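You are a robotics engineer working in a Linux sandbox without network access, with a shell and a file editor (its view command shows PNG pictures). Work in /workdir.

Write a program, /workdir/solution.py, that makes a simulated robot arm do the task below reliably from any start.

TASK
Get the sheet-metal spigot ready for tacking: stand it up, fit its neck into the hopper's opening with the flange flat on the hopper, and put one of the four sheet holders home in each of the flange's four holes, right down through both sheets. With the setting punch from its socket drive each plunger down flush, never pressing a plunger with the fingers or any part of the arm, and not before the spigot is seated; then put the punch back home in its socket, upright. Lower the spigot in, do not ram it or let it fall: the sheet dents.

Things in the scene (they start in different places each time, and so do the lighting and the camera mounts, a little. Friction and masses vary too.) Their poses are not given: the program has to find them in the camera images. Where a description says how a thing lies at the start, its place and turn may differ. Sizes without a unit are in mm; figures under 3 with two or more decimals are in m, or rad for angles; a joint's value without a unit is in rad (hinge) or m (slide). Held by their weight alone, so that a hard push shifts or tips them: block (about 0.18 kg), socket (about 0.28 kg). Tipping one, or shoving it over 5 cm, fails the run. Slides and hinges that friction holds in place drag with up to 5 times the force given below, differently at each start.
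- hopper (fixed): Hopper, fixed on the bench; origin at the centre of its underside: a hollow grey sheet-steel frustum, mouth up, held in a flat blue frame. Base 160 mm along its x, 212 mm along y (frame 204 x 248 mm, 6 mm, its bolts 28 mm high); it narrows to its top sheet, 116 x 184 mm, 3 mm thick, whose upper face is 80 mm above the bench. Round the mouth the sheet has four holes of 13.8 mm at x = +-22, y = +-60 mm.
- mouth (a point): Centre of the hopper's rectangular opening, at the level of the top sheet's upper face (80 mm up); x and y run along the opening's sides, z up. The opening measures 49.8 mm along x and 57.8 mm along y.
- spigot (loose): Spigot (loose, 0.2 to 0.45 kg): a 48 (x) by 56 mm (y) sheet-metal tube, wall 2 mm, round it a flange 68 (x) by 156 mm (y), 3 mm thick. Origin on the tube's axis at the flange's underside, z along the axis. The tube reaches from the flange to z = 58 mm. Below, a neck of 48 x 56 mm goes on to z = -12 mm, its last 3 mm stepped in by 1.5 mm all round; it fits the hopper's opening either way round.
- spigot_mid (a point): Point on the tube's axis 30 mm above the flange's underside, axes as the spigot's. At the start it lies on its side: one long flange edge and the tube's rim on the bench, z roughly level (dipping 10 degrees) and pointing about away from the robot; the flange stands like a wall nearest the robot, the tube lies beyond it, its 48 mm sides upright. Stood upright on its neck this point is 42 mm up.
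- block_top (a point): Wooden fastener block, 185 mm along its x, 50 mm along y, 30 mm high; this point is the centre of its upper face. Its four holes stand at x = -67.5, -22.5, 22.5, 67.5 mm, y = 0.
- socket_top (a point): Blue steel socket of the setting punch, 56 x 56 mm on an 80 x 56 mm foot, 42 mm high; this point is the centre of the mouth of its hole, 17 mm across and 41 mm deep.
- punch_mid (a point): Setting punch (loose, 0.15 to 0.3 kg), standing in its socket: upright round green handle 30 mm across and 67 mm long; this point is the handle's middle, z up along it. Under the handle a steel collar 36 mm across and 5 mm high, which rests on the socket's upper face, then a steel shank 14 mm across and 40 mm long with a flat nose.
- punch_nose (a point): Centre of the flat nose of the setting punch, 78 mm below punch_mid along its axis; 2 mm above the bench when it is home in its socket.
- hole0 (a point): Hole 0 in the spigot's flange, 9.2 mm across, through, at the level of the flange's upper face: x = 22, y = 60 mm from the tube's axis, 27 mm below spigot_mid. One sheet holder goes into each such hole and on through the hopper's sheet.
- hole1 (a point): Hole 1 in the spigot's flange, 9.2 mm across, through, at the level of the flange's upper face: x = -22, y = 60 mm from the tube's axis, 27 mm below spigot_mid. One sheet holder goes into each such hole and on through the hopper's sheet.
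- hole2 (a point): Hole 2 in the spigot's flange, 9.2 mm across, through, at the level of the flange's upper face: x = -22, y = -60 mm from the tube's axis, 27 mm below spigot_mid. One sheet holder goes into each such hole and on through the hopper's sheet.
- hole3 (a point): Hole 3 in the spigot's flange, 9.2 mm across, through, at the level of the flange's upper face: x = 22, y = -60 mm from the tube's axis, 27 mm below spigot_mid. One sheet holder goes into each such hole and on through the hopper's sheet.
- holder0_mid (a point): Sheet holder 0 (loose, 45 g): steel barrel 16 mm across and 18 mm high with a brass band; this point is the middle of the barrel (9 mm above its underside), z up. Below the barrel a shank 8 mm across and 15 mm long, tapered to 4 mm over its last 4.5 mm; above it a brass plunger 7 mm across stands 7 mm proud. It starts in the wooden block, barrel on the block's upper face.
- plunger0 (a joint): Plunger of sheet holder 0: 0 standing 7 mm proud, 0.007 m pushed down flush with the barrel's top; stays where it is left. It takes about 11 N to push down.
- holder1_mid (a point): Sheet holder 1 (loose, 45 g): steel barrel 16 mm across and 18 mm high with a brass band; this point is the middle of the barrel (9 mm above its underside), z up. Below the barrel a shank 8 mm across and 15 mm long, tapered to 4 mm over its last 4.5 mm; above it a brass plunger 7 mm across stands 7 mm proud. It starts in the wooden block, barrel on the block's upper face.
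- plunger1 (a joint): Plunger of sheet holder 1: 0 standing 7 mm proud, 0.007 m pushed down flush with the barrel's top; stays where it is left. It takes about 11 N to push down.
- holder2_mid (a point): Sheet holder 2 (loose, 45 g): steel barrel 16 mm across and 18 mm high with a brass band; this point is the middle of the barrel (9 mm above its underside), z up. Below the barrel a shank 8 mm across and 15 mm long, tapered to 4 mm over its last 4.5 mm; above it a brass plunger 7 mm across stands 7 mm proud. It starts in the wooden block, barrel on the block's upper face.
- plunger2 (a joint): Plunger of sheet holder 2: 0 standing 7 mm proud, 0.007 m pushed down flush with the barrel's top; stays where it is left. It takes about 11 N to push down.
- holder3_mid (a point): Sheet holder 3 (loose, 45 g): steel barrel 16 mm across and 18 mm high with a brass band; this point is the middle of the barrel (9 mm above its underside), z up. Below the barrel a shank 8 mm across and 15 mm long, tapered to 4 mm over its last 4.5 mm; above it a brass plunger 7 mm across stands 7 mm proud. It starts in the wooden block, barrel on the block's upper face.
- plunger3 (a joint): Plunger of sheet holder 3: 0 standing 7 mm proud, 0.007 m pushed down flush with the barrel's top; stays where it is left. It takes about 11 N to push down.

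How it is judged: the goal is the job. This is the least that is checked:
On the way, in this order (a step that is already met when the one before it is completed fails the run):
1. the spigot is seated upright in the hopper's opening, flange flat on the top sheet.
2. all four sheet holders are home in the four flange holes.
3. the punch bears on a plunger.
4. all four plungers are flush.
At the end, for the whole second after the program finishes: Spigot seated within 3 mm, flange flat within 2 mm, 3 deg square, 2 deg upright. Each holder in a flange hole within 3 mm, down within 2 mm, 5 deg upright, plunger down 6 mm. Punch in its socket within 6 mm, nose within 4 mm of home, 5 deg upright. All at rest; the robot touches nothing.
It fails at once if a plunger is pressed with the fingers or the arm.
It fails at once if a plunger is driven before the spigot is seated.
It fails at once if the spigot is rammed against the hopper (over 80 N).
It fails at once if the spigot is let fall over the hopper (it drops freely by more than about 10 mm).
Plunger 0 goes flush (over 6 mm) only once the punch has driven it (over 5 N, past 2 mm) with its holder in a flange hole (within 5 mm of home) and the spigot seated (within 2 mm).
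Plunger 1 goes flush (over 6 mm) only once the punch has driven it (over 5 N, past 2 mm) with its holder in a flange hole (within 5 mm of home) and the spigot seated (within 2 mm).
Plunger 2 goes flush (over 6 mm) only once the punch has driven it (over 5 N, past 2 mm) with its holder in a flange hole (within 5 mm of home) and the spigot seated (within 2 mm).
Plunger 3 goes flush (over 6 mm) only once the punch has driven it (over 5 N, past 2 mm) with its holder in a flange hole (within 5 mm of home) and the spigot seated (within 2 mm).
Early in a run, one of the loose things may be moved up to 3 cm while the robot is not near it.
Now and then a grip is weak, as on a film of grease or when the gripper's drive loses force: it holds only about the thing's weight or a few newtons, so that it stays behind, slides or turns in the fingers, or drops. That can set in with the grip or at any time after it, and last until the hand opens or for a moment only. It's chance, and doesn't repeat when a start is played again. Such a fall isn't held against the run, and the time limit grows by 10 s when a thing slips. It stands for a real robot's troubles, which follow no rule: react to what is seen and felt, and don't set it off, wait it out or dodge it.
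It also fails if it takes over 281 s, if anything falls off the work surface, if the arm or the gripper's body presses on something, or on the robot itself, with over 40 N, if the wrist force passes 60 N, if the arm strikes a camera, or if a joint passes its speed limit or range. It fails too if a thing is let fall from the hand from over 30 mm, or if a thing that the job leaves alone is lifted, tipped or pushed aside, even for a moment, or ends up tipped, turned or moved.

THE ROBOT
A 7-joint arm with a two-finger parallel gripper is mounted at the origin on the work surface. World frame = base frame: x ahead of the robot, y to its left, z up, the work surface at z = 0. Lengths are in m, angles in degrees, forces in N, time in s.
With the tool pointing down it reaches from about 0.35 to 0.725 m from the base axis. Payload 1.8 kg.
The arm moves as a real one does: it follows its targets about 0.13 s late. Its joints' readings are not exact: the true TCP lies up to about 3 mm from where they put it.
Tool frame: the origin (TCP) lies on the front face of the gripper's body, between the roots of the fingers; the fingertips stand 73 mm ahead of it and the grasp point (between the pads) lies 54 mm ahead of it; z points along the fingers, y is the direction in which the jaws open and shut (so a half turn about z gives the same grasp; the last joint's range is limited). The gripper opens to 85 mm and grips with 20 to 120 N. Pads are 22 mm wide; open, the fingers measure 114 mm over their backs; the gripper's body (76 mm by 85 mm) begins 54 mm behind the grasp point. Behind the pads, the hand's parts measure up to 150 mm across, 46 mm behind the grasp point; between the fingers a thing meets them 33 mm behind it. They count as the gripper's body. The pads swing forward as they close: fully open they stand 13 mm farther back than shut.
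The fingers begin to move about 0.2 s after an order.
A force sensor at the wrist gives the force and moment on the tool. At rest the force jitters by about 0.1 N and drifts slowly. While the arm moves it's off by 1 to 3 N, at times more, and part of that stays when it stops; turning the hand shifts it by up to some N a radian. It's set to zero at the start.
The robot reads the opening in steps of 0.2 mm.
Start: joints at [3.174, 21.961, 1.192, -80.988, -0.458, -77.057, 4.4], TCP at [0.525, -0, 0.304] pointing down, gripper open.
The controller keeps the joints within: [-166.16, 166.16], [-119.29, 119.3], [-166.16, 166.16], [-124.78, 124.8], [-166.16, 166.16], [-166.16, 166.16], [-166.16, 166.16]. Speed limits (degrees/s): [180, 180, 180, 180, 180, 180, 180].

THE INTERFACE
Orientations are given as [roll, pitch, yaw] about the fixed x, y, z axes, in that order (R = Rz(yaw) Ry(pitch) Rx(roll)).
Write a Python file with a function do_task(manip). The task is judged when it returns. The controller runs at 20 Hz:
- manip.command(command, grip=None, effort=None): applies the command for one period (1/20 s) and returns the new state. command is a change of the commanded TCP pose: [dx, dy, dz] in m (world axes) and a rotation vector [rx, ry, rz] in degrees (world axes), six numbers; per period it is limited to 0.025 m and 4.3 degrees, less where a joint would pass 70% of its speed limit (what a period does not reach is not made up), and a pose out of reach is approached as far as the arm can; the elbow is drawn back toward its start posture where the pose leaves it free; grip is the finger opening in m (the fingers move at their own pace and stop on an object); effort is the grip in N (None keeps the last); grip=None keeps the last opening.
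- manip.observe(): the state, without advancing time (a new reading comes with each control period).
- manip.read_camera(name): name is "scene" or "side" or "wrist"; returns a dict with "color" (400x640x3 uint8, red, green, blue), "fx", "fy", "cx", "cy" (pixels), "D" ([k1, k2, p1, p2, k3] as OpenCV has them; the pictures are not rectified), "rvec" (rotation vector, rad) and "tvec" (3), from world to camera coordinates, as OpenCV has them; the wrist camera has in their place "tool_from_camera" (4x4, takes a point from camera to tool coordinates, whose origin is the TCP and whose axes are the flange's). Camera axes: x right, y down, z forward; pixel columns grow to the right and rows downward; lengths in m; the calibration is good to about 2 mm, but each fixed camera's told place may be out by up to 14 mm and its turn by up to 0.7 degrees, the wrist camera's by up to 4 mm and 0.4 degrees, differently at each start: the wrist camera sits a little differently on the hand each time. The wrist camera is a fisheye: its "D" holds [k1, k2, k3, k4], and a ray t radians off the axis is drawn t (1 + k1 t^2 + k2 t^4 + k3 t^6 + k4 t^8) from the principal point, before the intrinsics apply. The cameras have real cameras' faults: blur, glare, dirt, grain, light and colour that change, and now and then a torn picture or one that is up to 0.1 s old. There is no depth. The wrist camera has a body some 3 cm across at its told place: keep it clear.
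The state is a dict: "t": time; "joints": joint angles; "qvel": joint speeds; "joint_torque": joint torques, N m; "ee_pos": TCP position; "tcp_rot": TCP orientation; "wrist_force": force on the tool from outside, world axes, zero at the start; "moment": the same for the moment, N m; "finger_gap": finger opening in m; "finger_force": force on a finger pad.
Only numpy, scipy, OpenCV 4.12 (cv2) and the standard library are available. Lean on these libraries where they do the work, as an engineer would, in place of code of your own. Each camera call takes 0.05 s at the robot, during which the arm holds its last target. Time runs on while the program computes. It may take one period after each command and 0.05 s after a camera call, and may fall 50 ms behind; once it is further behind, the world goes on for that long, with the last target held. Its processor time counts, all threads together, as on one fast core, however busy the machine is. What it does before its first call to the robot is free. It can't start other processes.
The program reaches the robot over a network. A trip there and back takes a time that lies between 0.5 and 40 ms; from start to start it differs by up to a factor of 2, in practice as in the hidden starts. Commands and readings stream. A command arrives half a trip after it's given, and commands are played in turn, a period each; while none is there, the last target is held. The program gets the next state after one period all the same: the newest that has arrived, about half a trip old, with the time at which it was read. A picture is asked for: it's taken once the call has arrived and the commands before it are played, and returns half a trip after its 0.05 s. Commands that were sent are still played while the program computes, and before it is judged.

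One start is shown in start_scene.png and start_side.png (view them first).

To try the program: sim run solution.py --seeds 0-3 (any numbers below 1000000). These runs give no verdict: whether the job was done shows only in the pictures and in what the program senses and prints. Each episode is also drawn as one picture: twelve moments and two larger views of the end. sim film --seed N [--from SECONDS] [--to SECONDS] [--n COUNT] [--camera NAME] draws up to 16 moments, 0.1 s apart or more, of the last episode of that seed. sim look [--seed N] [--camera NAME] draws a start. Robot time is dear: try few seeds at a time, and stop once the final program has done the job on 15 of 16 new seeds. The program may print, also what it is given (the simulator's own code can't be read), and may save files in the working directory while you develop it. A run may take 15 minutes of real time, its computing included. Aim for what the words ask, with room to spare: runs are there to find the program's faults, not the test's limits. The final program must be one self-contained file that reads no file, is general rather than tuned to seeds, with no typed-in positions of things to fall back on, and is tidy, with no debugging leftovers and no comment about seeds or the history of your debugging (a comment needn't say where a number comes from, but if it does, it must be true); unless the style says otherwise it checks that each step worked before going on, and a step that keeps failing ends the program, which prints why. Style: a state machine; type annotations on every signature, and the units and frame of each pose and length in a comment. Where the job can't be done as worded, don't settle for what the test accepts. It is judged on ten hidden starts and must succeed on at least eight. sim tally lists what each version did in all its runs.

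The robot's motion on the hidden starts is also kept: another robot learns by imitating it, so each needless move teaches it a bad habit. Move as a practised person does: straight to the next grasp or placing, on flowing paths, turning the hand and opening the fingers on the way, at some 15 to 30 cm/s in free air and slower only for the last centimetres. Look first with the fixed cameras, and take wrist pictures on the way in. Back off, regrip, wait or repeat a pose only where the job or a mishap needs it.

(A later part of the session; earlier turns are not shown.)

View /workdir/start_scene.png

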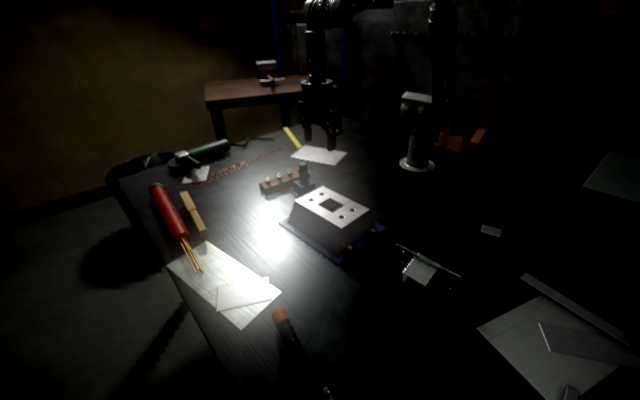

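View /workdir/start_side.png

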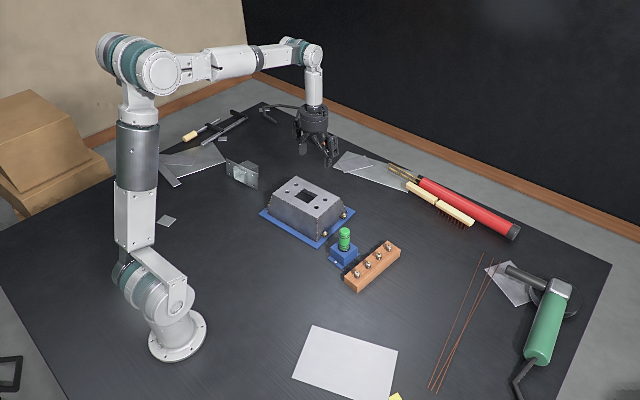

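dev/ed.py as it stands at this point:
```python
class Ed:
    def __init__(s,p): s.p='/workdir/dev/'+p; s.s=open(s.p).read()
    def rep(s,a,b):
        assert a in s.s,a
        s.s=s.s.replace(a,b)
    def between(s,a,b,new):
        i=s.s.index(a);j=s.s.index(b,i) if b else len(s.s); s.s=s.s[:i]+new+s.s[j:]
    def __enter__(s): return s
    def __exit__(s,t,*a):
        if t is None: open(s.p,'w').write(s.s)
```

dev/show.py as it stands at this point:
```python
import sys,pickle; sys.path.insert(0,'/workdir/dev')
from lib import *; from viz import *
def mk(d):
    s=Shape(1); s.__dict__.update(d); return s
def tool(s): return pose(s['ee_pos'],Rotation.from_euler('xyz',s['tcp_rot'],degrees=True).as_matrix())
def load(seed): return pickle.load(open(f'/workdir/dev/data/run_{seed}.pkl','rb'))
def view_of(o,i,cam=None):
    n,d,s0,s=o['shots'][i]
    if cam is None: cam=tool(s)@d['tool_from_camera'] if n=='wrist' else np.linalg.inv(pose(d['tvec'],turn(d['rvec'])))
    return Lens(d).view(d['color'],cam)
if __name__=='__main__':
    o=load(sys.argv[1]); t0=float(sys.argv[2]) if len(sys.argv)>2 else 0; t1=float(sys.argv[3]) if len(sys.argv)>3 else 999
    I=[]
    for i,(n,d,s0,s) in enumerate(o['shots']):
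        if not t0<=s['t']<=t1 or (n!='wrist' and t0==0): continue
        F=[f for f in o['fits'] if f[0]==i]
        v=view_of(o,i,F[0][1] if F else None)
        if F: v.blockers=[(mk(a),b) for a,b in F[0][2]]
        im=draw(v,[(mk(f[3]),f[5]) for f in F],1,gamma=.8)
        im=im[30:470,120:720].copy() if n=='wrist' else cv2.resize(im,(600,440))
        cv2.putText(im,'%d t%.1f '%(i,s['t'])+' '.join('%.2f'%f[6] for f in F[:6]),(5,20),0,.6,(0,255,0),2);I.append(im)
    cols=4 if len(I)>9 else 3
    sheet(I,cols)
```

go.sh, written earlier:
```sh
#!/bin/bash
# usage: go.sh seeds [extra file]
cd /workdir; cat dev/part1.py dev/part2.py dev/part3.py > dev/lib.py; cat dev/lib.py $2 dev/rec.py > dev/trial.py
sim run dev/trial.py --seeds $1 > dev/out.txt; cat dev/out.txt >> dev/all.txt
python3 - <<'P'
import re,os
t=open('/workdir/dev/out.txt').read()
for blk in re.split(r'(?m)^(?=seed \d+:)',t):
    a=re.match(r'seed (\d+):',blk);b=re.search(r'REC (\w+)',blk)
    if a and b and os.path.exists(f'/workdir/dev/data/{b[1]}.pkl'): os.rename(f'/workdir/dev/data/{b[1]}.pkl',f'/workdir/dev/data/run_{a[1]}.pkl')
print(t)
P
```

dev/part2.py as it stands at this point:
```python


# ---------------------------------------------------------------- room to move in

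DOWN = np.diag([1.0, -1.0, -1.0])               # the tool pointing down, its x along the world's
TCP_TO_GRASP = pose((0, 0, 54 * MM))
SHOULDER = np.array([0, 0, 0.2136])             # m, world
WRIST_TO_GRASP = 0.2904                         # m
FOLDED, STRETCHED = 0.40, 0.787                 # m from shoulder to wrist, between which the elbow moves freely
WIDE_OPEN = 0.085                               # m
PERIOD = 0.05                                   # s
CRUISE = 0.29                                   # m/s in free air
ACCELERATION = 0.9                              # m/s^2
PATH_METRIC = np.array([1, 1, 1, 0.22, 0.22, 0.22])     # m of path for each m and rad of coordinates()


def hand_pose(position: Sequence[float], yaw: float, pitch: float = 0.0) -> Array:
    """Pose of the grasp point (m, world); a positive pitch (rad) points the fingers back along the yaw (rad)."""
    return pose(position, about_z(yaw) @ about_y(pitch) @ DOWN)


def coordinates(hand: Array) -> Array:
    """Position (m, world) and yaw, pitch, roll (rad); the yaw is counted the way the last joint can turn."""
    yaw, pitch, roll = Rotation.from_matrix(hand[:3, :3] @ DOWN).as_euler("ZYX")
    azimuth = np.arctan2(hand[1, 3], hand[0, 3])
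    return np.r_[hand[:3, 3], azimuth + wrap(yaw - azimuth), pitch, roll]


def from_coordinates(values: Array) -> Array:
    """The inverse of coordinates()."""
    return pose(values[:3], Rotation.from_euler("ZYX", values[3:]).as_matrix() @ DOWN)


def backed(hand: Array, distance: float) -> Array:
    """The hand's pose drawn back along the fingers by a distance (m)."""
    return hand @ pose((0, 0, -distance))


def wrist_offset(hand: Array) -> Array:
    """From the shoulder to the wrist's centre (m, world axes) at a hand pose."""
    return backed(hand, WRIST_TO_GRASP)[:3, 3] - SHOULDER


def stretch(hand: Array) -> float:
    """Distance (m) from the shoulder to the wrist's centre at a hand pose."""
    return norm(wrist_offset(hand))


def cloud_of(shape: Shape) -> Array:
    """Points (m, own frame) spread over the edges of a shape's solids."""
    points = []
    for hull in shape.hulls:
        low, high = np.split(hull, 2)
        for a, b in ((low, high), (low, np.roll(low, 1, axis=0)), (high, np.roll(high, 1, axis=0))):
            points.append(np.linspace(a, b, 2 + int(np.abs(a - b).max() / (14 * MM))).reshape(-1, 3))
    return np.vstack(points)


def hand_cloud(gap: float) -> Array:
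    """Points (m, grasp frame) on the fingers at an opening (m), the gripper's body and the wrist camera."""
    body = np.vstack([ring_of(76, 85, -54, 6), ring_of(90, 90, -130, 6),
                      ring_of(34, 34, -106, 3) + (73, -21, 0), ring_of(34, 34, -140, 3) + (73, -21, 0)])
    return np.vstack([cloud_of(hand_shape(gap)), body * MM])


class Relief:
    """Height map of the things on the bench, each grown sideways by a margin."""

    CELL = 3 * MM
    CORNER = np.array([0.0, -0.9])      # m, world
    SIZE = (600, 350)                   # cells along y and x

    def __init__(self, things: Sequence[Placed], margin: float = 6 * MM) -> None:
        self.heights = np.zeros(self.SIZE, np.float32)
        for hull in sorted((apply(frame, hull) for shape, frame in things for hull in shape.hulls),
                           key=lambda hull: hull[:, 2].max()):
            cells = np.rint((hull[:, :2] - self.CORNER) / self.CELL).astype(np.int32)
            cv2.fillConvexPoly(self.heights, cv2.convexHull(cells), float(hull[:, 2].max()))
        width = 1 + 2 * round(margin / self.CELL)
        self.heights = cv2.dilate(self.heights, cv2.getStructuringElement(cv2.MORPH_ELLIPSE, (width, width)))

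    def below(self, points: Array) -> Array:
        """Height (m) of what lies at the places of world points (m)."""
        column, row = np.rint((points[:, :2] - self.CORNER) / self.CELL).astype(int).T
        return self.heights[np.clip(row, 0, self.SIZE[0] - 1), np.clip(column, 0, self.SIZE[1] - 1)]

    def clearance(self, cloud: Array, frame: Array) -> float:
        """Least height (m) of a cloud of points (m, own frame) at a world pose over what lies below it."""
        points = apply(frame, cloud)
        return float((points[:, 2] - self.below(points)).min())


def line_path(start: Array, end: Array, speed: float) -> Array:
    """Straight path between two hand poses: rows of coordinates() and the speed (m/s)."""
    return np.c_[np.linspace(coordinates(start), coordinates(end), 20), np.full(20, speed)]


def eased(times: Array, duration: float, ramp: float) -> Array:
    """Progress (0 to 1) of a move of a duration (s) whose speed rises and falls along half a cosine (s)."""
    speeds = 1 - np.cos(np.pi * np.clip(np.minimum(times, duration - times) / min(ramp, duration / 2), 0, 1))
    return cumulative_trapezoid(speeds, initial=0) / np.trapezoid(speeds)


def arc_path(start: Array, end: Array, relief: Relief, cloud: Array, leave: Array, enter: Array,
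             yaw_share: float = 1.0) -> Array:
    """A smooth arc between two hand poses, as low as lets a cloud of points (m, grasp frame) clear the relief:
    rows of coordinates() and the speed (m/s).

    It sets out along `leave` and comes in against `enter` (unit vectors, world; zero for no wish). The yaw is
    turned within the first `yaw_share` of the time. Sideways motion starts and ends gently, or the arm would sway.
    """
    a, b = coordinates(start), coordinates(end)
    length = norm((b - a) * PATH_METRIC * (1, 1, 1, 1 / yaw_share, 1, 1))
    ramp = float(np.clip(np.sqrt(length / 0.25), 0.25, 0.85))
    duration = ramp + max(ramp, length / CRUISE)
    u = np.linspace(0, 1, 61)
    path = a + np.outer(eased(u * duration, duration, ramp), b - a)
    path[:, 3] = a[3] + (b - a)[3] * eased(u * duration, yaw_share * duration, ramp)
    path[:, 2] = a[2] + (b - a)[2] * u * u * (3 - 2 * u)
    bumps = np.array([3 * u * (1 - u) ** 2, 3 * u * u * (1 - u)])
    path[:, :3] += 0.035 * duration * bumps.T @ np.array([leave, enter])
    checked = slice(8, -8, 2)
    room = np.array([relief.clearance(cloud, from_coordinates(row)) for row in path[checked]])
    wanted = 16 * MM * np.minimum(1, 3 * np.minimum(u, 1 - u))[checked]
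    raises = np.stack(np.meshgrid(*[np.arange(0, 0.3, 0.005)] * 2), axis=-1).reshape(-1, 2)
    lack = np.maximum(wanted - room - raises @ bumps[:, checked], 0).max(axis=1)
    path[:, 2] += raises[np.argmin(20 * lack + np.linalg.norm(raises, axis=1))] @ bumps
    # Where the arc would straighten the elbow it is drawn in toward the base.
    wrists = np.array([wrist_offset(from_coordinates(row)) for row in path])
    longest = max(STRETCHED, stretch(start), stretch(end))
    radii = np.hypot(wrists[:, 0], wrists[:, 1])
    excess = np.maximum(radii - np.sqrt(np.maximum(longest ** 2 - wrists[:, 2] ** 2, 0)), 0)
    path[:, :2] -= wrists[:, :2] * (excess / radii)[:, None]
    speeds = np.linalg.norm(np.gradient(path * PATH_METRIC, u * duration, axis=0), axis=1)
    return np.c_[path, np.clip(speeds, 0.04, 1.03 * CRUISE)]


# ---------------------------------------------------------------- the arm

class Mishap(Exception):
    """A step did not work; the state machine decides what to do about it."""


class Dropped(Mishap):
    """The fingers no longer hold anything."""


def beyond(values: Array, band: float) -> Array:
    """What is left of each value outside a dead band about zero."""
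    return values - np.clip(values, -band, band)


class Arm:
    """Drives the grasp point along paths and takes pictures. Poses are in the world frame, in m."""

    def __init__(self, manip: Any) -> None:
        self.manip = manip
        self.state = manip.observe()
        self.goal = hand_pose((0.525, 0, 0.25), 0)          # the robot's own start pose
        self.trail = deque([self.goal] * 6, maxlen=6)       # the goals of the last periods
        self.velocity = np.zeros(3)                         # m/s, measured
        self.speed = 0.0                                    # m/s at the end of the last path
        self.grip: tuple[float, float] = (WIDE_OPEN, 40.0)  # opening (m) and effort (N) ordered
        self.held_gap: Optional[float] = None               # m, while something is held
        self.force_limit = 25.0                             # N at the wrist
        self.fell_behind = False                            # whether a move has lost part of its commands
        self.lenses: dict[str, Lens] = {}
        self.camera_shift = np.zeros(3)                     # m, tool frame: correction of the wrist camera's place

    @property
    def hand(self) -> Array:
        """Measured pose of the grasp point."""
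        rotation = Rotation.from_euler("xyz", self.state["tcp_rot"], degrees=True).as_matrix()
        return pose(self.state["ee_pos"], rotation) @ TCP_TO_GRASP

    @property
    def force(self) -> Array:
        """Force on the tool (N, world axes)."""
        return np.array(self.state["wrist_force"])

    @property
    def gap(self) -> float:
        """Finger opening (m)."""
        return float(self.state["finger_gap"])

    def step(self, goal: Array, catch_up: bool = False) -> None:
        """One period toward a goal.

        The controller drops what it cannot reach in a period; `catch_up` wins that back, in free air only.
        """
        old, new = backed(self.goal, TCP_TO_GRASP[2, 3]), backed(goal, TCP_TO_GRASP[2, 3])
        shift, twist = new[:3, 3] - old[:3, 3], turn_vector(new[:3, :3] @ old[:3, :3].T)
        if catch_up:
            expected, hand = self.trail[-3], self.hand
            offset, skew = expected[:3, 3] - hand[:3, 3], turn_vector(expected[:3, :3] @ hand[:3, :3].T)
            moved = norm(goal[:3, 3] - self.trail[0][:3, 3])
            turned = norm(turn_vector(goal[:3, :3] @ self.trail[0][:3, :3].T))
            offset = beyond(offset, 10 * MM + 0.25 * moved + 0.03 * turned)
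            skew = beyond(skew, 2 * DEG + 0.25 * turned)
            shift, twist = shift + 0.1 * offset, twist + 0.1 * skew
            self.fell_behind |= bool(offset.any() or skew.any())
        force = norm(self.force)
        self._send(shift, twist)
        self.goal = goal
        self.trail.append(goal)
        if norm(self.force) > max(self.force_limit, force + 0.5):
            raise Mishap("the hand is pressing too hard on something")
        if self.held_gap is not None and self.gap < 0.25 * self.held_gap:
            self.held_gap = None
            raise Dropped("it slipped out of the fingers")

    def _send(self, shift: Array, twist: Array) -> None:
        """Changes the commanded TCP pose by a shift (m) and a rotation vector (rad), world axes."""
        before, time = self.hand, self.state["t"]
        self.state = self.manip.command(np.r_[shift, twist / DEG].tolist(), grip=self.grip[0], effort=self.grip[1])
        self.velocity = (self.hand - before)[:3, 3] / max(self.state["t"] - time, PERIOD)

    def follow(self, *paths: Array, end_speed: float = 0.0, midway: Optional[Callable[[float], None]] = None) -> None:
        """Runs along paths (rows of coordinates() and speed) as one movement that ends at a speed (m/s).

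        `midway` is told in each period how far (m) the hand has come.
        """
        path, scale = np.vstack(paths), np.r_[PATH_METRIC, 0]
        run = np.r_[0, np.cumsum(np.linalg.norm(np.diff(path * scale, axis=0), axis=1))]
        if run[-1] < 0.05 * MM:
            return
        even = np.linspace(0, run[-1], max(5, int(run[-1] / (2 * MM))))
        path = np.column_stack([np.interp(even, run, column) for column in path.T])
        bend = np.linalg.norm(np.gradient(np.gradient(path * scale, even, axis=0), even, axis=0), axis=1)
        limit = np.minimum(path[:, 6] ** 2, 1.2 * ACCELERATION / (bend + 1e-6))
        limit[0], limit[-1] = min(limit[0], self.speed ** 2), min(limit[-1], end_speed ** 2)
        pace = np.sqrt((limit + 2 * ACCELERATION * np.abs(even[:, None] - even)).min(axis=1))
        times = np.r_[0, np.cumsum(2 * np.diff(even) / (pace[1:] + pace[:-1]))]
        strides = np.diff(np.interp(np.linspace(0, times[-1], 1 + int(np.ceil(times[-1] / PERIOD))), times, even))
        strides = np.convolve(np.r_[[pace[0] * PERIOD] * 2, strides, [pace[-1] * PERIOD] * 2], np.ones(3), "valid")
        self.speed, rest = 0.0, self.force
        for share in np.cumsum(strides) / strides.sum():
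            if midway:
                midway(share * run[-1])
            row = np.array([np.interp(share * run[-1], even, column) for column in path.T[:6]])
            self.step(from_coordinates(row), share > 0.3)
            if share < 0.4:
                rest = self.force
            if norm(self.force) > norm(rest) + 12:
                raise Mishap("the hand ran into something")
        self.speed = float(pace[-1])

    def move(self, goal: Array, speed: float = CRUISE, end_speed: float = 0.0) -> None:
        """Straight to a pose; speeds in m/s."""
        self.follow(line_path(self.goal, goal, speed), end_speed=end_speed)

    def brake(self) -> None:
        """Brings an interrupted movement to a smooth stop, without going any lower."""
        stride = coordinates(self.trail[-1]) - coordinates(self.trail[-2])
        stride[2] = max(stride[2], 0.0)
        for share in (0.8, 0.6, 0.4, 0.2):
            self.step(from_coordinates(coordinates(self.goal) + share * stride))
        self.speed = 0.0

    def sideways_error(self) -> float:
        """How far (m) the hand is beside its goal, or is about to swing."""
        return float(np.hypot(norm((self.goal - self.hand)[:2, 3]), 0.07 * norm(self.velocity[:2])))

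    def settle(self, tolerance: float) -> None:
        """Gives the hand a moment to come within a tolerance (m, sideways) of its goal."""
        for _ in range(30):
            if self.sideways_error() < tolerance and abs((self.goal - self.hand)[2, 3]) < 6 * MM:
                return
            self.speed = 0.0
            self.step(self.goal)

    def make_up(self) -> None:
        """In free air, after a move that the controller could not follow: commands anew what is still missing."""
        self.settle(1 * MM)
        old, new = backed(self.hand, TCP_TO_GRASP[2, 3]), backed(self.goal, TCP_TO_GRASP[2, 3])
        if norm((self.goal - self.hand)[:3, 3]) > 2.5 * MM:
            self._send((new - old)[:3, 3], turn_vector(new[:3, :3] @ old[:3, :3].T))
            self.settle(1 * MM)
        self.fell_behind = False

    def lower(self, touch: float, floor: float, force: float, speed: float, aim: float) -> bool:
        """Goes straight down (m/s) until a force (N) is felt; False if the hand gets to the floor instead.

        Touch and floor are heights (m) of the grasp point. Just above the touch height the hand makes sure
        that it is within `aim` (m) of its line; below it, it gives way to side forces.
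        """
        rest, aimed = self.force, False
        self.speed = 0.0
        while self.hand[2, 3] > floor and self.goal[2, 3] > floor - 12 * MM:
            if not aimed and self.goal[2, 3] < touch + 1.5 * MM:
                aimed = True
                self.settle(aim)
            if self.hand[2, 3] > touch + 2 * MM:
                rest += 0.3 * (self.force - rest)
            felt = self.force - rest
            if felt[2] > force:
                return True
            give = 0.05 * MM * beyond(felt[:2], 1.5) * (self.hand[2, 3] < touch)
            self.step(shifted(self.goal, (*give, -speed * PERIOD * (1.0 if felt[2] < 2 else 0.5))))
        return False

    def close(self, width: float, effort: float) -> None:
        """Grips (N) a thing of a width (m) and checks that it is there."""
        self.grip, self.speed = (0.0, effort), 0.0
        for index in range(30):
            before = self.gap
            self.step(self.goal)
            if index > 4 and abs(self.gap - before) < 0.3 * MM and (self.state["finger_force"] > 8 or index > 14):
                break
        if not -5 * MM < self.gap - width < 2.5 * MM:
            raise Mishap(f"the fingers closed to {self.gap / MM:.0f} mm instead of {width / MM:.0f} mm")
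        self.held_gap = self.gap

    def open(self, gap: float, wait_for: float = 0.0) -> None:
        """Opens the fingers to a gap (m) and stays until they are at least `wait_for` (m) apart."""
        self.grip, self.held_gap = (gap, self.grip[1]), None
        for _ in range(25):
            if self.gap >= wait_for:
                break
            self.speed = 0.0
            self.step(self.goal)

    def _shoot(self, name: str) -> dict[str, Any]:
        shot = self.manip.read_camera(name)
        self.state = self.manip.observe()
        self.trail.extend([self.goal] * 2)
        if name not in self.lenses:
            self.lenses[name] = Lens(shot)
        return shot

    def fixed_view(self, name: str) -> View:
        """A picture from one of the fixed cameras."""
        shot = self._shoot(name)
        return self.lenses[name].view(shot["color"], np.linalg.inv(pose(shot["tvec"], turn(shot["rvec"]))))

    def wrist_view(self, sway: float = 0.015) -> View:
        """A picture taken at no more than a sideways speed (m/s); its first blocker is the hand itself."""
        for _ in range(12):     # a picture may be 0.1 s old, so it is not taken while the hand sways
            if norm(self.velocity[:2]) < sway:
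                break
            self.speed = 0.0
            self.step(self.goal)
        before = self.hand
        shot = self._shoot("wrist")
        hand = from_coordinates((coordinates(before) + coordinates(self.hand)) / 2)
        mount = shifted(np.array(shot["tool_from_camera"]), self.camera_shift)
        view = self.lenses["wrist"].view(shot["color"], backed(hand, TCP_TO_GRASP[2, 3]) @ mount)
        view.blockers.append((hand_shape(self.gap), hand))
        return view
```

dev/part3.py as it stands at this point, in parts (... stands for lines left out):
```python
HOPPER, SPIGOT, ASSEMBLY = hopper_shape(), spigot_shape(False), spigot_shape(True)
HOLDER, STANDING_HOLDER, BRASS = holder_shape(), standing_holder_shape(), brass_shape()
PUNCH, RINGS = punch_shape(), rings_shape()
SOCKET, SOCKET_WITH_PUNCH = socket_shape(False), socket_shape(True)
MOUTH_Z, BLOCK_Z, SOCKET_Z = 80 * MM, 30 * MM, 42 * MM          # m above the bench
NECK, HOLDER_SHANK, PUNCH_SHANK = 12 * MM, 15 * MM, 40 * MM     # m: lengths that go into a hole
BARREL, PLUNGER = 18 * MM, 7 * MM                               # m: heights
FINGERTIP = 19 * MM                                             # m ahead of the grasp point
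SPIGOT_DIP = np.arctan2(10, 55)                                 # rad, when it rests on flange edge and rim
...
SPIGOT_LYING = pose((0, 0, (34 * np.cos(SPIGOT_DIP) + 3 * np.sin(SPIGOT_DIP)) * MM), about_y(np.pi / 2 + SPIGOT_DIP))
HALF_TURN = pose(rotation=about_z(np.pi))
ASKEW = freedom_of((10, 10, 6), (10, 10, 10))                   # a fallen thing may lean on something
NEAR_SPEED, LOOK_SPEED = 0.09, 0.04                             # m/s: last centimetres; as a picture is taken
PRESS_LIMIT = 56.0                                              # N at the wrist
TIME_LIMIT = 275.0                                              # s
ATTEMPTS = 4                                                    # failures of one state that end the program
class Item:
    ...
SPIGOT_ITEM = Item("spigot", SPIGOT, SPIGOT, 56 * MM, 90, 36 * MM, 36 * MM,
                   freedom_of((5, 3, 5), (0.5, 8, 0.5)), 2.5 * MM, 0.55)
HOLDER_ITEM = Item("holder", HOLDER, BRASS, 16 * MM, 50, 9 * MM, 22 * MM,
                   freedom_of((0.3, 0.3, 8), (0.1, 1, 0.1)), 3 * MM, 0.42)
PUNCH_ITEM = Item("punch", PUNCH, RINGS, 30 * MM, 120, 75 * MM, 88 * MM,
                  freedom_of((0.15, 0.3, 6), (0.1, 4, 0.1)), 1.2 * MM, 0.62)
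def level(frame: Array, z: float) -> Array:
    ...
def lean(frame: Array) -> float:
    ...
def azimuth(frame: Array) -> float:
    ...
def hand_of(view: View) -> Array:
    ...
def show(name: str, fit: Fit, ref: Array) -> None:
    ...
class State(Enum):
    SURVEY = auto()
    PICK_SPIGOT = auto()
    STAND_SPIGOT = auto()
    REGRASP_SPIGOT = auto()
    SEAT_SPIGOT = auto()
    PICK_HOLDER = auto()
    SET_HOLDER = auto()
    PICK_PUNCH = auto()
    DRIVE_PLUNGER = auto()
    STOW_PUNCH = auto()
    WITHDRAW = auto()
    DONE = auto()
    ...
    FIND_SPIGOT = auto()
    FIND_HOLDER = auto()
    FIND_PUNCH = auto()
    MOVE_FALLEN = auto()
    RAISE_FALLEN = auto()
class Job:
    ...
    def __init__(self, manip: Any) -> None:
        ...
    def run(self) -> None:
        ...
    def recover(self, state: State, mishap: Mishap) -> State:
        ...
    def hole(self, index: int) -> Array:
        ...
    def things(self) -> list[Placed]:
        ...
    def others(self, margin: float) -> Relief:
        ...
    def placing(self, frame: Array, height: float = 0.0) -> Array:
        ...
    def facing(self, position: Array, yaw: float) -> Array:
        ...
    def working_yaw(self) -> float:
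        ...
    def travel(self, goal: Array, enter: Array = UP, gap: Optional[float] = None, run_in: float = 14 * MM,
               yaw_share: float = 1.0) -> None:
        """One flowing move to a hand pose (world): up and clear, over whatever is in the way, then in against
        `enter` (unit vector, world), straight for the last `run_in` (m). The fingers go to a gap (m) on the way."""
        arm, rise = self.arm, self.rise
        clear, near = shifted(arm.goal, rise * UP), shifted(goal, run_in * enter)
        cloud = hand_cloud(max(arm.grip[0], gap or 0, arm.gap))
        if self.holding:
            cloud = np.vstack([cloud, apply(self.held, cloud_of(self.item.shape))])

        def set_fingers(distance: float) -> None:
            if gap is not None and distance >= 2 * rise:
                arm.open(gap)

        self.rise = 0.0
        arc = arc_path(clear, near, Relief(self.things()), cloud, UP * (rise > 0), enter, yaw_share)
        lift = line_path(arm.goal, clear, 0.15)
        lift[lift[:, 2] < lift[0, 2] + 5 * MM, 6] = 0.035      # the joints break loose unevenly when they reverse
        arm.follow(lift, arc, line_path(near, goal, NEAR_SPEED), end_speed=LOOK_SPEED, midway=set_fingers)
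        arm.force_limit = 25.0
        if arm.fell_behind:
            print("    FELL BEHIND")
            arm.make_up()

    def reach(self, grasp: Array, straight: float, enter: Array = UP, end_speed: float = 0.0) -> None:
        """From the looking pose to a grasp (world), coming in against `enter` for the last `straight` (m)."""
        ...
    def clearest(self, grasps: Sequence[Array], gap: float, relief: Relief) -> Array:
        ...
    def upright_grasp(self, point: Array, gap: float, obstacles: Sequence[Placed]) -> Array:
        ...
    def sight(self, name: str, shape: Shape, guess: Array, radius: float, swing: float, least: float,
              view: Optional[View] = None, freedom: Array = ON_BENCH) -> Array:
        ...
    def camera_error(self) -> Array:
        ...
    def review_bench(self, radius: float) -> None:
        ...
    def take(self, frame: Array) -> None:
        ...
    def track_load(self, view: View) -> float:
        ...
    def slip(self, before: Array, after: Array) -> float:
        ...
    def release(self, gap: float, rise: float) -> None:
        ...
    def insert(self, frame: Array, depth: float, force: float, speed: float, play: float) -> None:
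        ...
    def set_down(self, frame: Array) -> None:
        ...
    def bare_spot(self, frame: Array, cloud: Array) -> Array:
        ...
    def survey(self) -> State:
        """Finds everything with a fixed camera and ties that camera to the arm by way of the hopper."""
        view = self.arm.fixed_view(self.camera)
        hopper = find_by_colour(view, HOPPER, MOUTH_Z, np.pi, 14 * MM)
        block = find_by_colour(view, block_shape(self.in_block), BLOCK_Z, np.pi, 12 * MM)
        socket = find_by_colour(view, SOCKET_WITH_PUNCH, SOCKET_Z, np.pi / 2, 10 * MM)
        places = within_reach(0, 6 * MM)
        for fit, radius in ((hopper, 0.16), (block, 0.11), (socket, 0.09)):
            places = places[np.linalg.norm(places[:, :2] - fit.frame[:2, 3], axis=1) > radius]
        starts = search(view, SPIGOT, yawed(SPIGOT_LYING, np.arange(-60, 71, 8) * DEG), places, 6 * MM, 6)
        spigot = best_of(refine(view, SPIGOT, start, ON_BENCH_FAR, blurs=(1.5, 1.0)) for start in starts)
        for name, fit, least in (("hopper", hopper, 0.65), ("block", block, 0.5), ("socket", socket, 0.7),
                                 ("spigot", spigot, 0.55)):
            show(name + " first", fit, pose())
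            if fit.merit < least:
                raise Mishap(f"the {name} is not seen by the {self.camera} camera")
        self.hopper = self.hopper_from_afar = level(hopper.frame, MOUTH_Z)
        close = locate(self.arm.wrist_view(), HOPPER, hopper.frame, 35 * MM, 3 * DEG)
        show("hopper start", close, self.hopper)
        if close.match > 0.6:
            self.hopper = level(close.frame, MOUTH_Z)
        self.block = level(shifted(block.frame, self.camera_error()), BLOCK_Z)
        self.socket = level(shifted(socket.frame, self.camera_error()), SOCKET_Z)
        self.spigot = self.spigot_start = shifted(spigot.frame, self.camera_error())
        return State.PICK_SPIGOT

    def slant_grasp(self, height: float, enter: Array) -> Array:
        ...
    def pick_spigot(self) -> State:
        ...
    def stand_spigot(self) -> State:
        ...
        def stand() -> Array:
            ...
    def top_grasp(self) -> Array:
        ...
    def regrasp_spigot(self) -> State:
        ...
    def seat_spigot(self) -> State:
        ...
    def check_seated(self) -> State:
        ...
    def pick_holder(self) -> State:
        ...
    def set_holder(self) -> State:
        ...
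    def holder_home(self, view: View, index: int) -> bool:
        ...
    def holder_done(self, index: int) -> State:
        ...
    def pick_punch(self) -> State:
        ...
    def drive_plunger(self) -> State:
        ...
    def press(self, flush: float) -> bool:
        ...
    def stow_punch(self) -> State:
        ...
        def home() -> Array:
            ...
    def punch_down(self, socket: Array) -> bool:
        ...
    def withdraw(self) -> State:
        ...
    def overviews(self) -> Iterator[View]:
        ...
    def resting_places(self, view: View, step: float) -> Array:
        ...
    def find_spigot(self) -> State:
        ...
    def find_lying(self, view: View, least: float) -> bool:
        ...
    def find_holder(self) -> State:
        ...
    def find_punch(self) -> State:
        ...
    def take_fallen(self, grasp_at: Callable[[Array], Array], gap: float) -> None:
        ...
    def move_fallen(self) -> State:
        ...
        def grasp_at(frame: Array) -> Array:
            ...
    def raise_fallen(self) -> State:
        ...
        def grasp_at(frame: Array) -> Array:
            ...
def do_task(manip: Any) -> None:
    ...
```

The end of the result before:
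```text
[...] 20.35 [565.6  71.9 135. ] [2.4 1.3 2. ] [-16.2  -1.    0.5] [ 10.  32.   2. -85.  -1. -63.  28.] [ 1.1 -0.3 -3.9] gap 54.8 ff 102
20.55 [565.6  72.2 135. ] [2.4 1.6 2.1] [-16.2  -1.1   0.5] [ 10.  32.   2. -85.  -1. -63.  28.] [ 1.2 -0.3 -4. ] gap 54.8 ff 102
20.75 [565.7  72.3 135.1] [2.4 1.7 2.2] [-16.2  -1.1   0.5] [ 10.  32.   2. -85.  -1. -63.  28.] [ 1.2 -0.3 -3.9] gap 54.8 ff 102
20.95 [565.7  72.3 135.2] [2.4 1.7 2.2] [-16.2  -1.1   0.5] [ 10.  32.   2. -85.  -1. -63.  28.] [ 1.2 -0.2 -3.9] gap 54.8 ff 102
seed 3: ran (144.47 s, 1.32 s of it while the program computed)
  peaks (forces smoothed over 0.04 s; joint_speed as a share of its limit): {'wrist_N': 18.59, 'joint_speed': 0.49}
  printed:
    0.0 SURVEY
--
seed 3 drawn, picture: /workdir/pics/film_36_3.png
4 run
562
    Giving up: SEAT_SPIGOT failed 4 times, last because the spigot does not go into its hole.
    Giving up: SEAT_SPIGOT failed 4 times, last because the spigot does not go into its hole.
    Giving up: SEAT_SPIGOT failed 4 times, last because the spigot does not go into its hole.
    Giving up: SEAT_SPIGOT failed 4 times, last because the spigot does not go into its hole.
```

```bash
cd /workdir/dev && python3 - <<'E'
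from ed import Ed
with Ed('part2.py') as e:
    e.rep("        if catch_up:\n            expected","        if catch_up and self.fell_behind:\n            expected")
    e.rep('''            self.fell_behind |= bool(offset.any() or skew.any())
''','')
    e.rep('''        self.velocity = (self.hand - before)[:3, 3] / max(self.state["t"] - time, PERIOD)
''','''        self.velocity = (self.hand - before)[:3, 3] / max(self.state["t"] - time, PERIOD)
        joints = np.abs(self.state["joints"])
        self.fell_behind |= bool(np.abs(self.state["qvel"]).max() > TOP_JOINT_SPEED or joints[3] < 18
                                 or (joints > JOINT_RANGES - 1.5).any())
''')
    e.rep("FOLDED, STRETCHED = 0.40, 0.787                 # m from shoulder to wrist, between which the elbow moves freely",
     "STRETCHED = 0.787                               # m from shoulder to wrist, up to which the elbow moves freely\nJOINT_RANGES = np.array([166.16, 119.3, 166.16, 124.8, 166.16, 166.16, 166.16])     # degrees either way\nTOP_JOINT_SPEED = 115.0                         # degrees/s: a little under what the controller allows")
    e.rep("# whether a move has lost part of its commands","# whether the controller may have cut commands short")
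    e.between("    def settle(","    def lower(",'''    def settle(self, tolerance: float) -> bool:
        """Gives the hand a moment to come within a tolerance (m, sideways) of its goal; False if it does not."""
        for _ in range(30):
            if self.sideways_error() < tolerance and abs((self.goal - self.hand)[2, 3]) < 6 * MM:
                return True
            self.speed = 0.0
            self.step(self.goal)
        return False

    def make_up(self) -> None:
        """With the hand at rest in free air: commands anew what the controller has dropped."""
        old, new = backed(self.hand, TCP_TO_GRASP[2, 3]), backed(self.goal, TCP_TO_GRASP[2, 3])
        self._send((new - old)[:3, 3], turn_vector(new[:3, :3] @ old[:3, :3].T))
        print("    MAKE UP", (new - old)[:3, 3] / MM)
        self.settle(1 * MM)

''')
    e.rep('''                self.settle(aim)
''','''                if not self.settle(aim) and self.sideways_error() > aim + 0.5 * MM and norm(self.force - rest) < 2:
                    self.make_up()
''')
with Ed('part3.py') as e:
    e.rep('''            print("    FELL BEHIND")
            arm.make_up()
''','''            print("    FELL BEHIND")
            if not arm.settle(4 * MM):
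                arm.make_up()
            arm.fell_behind = False
''')
    e.rep('''(("hopper", hopper, 0.65), ("block", block, 0.5), ("socket", socket, 0.7),
                                 ("spigot", spigot, 0.55))''','''(("hopper", hopper, 0.7), ("block", block, 0.65), ("socket", socket, 0.8),
                                 ("spigot", spigot, 0.44))''')
E
python3 - <<'E'
import pickle,numpy as np
o=pickle.load(open('/workdir/dev/data/run_0.pkl','rb'))
print(np.abs([s['qvel'] for c,g,s in o['log']]).max(0))
E
cd /workdir; dev/go.sh 0 | cut -c1-150 | head -150
```

```text
[54.40911815 42.46605308 40.04932112 42.98266889 45.58864683 56.92172738
 91.62420113]
seed 0: ran (105.35 s, 3.82 s of it while the program computed)
  peaks (forces smoothed over 0.04 s; joint_speed as a share of its limit): {'wrist_N': 28.1, 'joint_speed': 0.52}
  printed:
    0.0 SURVEY
        hopper first [547.8  62.1  80. ] [  0.    0.  -16.7] m0.91 n151 p0.81
        block first [ 424.4 -388.9   30. ] [  0.    0.  -31.9] m0.56 n203 p1.00
        socket first [ 488.1 -126.8   42. ] [  0.    0.  -12.4] m0.62 n95 p1.52
        spigot first [415.8 342.1  34. ] [ -5.8 100.2   4.8] m0.65 n91 p0.00
        hopper start [13.5  6.1  0.1] [0.2 0.  0.3] m0.90 n201 p1.00
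    0.6 PICK_SPIGOT
        spigot lying [-3.8 -0.9 -3.1] [ 0.1  0.2 -0.5] m0.52 n284 p0.00
        taken [ 0.2 -2.3  0.3] [-0.1  0.1 -0.1] m0.47 n131 p0.00
    4.8 STAND_SPIGOT
        load [-0.2 -0.1  0.4] [-0.6 -0.2  0.2] m0.53 n131 p0.00
        set down True [461.77 350.46   9.26] [ 81.  69. -27. -80. -40. -72. 136.]
    10.2 REGRASP_SPIGOT
        spigot standing [ 0.7  0.8 -0.4] [ 0.2 -0.3  0.5] m0.60 n204 p0.00
        taken [-1.5 -2.  -0.3] [0.5 0.2 0.1] m0.62 n205 p0.00
        camera [-0.   -2.51 -0.34]
    11.1 SEAT_SPIGOT
    SEAT_SPIGOT: it slipped out of the fingers
    12.0 SEAT_SPIGOT
    12.2 FIND_SPIGOT
        found spigot [460.1 348.2  12.4] [ -6.6   6.  132.3] m0.56 n233 p0.00
    17.8 REGRASP_SPIGOT
        spigot standing [ 1.9  0.2 -5.1] [4.5 0.7 0.1] m0.55 n272 p0.00
        taken [-0.9  1.1  4. ] [ 0.2  0.1 -0. ] m0.60 n181 p0.00
    19.4 SEAT_SPIGOT
        load [-0.1 -0.1  0.5] [ 0.8  2.5 -0. ] m0.57 n184 p0.00
        hopper [ 0.6  3.2 -0.6] [0.1 0.2 0.1] m0.94 n86 p0.41
        load [-0.   0.1  0.4] [ 0.3  1.  -0.1] m0.56 n176 p0.00
        hopper [ 0.  -1.5  2.9] [0.1 0.4 0. ] m0.84 n73 p0.28
        insert 0 True [ 0.94 -0.95  4.67]
        load [ 0.2 -0.1  0.5] [0.1 0.  0. ] m0.56 n182 p0.00
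        spigot seated [-3.5  1.4 -2.4] [ 0.6 -2.4 -0.6] m0.42 n223 p0.00
        block afar [ 0.4  1.8 -0. ] [0. 0. 0.] m0.57 n203 p1.00
        socket afar [0.4 1.7 0. ] [0.  0.  1.3] m0.62 n97 p1.59
    24.8 PICK_HOLDER
        block [ 0.1 -6.4 -2.7] [-0.3 -0.1  0.4] m0.53 n308 p0.23
        taken [ 0.1 -0.7  0. ] [ 0. -0. -0.] m0.44 n33 p0.97
    29.8 SET_HOLDER
        load [ 0.1 -0.  -0.1] [-0.  0.  0.] m0.50 n33 p0.99
        flange [1.2 2.5 4.2] [-0.1  0.   0.1] m0.43 n112 p0.00
        alone [-0.6  0.2  0. ] [-0.   0.  -0.1] m0.23 n68 p0.00
        insert 0 True [-0.16 -3.04  3.9 ]
        load [0.  0.  0.1] [ 0.1 -0.   0. ] m0.51 n34 p0.90
        home [-0.3  0.5 -1.3] [-0.  0.  0.] m0.38 n61 p0.15
    34.7 PICK_HOLDER
        block [-0.8  0.6 -0.6] [-0.2 -0.2  0. ] m0.59 n257 p0.71
        taken [ 0.1 -0.6  0. ] [ 0. -0. -0.] m0.53 n35 p1.00
    38.9 SET_HOLDER
        load [ 0.   0.  -0.2] [ 0.1 -0.   0. ] m0.51 n34 p0.87
        flange [ 0.1 -0.6 -0.5] [ 0.1 -0.1  0.1] m0.51 n124 p0.00
        alone [-0.  0. -0.] [-0. -0.  0.] m0.15 n73 p0.00
        insert 0 True [-0.05 -0.03 -0.05]
        home [-0.2 -0.4 -1.4] [-0.  0.  0.] m0.47 n61 p0.41
    43.5 PICK_HOLDER
        block [-2.   0.8 -0.3] [-0.3 -0.2  0.2] m0.53 n198 p0.02
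        taken [ 0.1  0.6 -0. ] [-0. -0. -0.] m0.41 n33 p0.68
    47.8 SET_HOLDER
        load [ 0.1 -0.1 -5.6] [-0.1  0.  -0. ] m0.50 n34 p1.00
        wide [-0.7 -2.9 -4.8] [-7.2  2.1 -0. ] m0.57 n33 p1.00
        SLIP 5.60409559569355
        flange [-0.2 -0.6 -6.8] [-0.2 -0.3 -0.2] m0.48 n198 p0.00
        alone [-0.  -0.1 -0.1] [-0.  -0.  -0.1] m0.35 n151 p0.00
        insert 0 True [-0.    0.25 -1.52]
        home [ 0.2 -0.3 -1.6] [-0.  0.  0.] m0.53 n61 p1.00
    52.9 PICK_HOLDER
        block [  5.8 -11.2   6. ] [ 0.2 -0.1 -0.2] m0.42 n169 p0.10
        block [ 0.2 -6.7  4.8] [ 0.4 -0.  -0.2] m0.48 n166 p0.10
        taken [ 4.4  0.9 -0. ] [ 0. -0. -0.] m0.23 n27 p0.34
    58.1 SET_HOLDER
        load [ 0.1  0.  -4. ] [ 0. -0.  0.] m0.24 n37 p0.06
        wide [ 0.8  2.7 12.2] [ 6.8 -2.   0. ] m0.17 n34 p0.86
        flange [ 0.4 -0.9  3.5] [-0.1  0.   0.6] m0.42 n232 p0.00
        alone [ 0.1 -0.1  0.2] [-0.  0.  0.] m0.37 n187 p0.00
        insert 0 True [ 0.02 -0.08 14.67]
        load [ 0.1 -0.  -5.3] [-0.  0.  0.] m0.23 n37 p0.06
        wide [ 0.4  1.2 12.3] [ 2.9 -0.8  0. ] m0.15 n34 p0.84
        insert 1 True [ 0.64 -2.74 -0.05]
        home [0.1 1.3 1. ] [-0.  0.  0.] m0.45 n61 p0.72
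    64.7 PICK_PUNCH
        punch [ 1.8 -2.7  0.2] [-0.  -0.1  0. ] m0.55 n157 p0.00
        punch [ 1.9 -2.4  2. ] [-0.  -0.2  0.2] m0.57 n155 p0.00
        punch [ 1.7 -2.6  0.8] [ 0.  -0.2  0.4] m0.57 n157 p0.00
    PICK_PUNCH: the punch is not seen where it should be
    67.5 PICK_PUNCH
    67.9 FIND_PUNCH
        block afar [ 1.  13.1 -0. ] [ 0.   0.  -0.2] m0.71 n117 p1.00
        socket afar [ 0.1 -0.1 -0. ] [ 0.   0.  -0.7] m0.61 n97 p1.52
    68.0 PICK_PUNCH
        punch [ 1.7 -2.7  0.5] [-0.  -0.1  0.8] m0.52 n158 p0.00
        punch [ 1.9 -2.5  1.8] [ 0.  -0.2  1.2] m0.58 n156 p0.08
        taken [ 0.3 -0.4  0. ] [-0.1 -0.1  0. ] m0.73 n100 p0.69
    70.8 DRIVE_PLUNGER
        load [-0.1 -0.3 -0.1] [-0.2  0.  -0. ] m0.75 n100 p1.30
        pressed -0.4 stroke 7.3 slide 13 [-3.9   1.21 19.93]
        load [-0.  -0.1  0.3] [-0.1  0.  -0. ] m0.73 n100 p0.97
    74.4 DRIVE_PLUNGER
        load [-0.1 -0.2  0. ] [-0.1  0.  -0. ] m0.76 n100 p1.26
        pressed -0.3 stroke 7.3 slide 13 [-3.49  1.1  19.89]
        load [-0.   0.   0.3] [ 0. -0.  0.] m0.77 n100 p1.34
    76.8 DRIVE_PLUNGER
        load [-0.1 -0.2  0.1] [-0.1  0.  -0. ] m0.72 n100 p1.13
        pressed -0.4 stroke 7.3 slide 12 [-3.35  0.52 20.21]
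        load [-0.1 -0.2  0.4] [-0.1  0.  -0. ] m0.74 n99 p1.17
    79.8 DRIVE_PLUNGER
        load [-0.1 -0.3  0.1] [-0.2  0.  -0. ] m0.73 n100 p1.24
        pressed -0.6 stroke 7.4 slide 13 [-4.37  0.26 21.81]
        load [-0.1 -0.2  0.5] [-0.1  0.  -0. ] m0.72 n99 p1.02
    82.3 STOW_PUNCH
        load [-0.1 -0.3 -0.1] [-0.2  0.1  0. ] m0.67 n100 p0.58
        socket [-5.8 -7.1  5.7] [ 0.   0.  -0.4] m0.48 n95 p0.00
        insert 0 True [ 0.25  0.68 39.96]
        load [-1.5 -5.7 -2.1] [-3.8  1.1 -0. ] m0.22 n105 p0.03
        wide [  3.   10.5 -31.4] [ 6.  -1.8  0. ] m0.25 n93 p0.14
        insert 1 True [ 1.27 -1.26 39.91]
        load [-0.  -0.1  0.1] [-0.  0. -0.] m0.76 n100 p1.02
    STOW_PUNCH: the hand is pressing too hard on something
    87.3 STOW_PUNCH
    87.7 STOW_PUNCH
        load [-0.1 -0.2 -0. ] [-0.2  0.   0. ] m0.71 n100 p0.84
        socket [-0.7 -1.4  6.9] [-0.  -0.  -0.2] m0.55 n89 p0.00
        insert 0 True [ 0.31  0.1  39.99]
        load [-0.  -0.1  0.1] [-0.1  0.  -0. ] m0.69 n100 p0.62
        insert 1 True [ 1.86 -1.33 39.95]
        load [-0.  -0.1  0.1] [-0.1  0.  -0. ] m0.54 n100 p0.28
        insert 2 True [ 1.78 -0.51 39.91]
        load [-0.  -0.1  0.1] [-0.1  0.  -0. ] m0.70 n100 p0.60
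        insert 3 True [ 0.73 -0.03 39.97]
        load [-0.  -0.1  0.1] [-0.1  0.  -0. ] m0.69 n100 p0.61
        insert 4 True [ 0.22 -0.39 39.98]
        load [-0.1 -0.2  0. ] [-0.1  0.  -0. ] m0.69 n100 p0.61
        insert 5 True [-0.05 -0.69 40.03]
        load [-0.  -0.1  0. ] [-0.1  0.  -0. ] m0.73 n100 p0.86
        insert 6 True [ 0.28  0.4  39.99]
        load [-0.1 -0.2  0.1] [-0.1  0.  -0. ] m0.67 n100 p0.56
        insert 7 True [ 1.09 -0.3  40.06]
        load [-0.  -0.1  0.1] [-0.1  0.  -0. ] m0.70 n100 p0.60
        insert 8 True [ 0.81 -0.03 39.95]
        load [-0.  -0.1  0.1] [-0.1  0.  -0. ] m0.69 n100 p0.63
        insert 9 True [ 0.26 -0.   40.04]
        load [-0.  -0.1  0.1] [-0.1  0.  -0. ] m0.70 n100 p0.61
        insert 10 True [ 1.44 -0.93 39.84]
        load [-0.  -0.1  0.1] [-0.1  0.  -0. ] m0.70 n100 p0.60
    STOW_PUNCH: the punch does not go into its hole
    103.9 STOW_PUNCH
    STOW_PUNCH: the hand is pressing too hard on something
    104.0 STOW_PUNCH
    STOW_PUNCH: the hand is pressing too hard on something
```

```bash
cd /workdir/dev; tail -8 out.txt; python3 show.py 0 10 89
```

View /workdir/m.png

```text
    103.9 STOW_PUNCH
    STOW_PUNCH: the hand is pressing too hard on something
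    104.0 STOW_PUNCH
    STOW_PUNCH: the hand is pressing too hard on something
    Giving up: STOW_PUNCH failed 4 times, last because the hand is pressing too hard on something.
    REC r7c8b57
seed 0 drawn, picture: /workdir/pics/film_37_0.png
1 run
```

```text
read_image /workdir/m.png failed: ret.returncode=1, ret.stderr=b'convert: the picture is 2400x5280 pixels; each side may be at most 4096\n'
```

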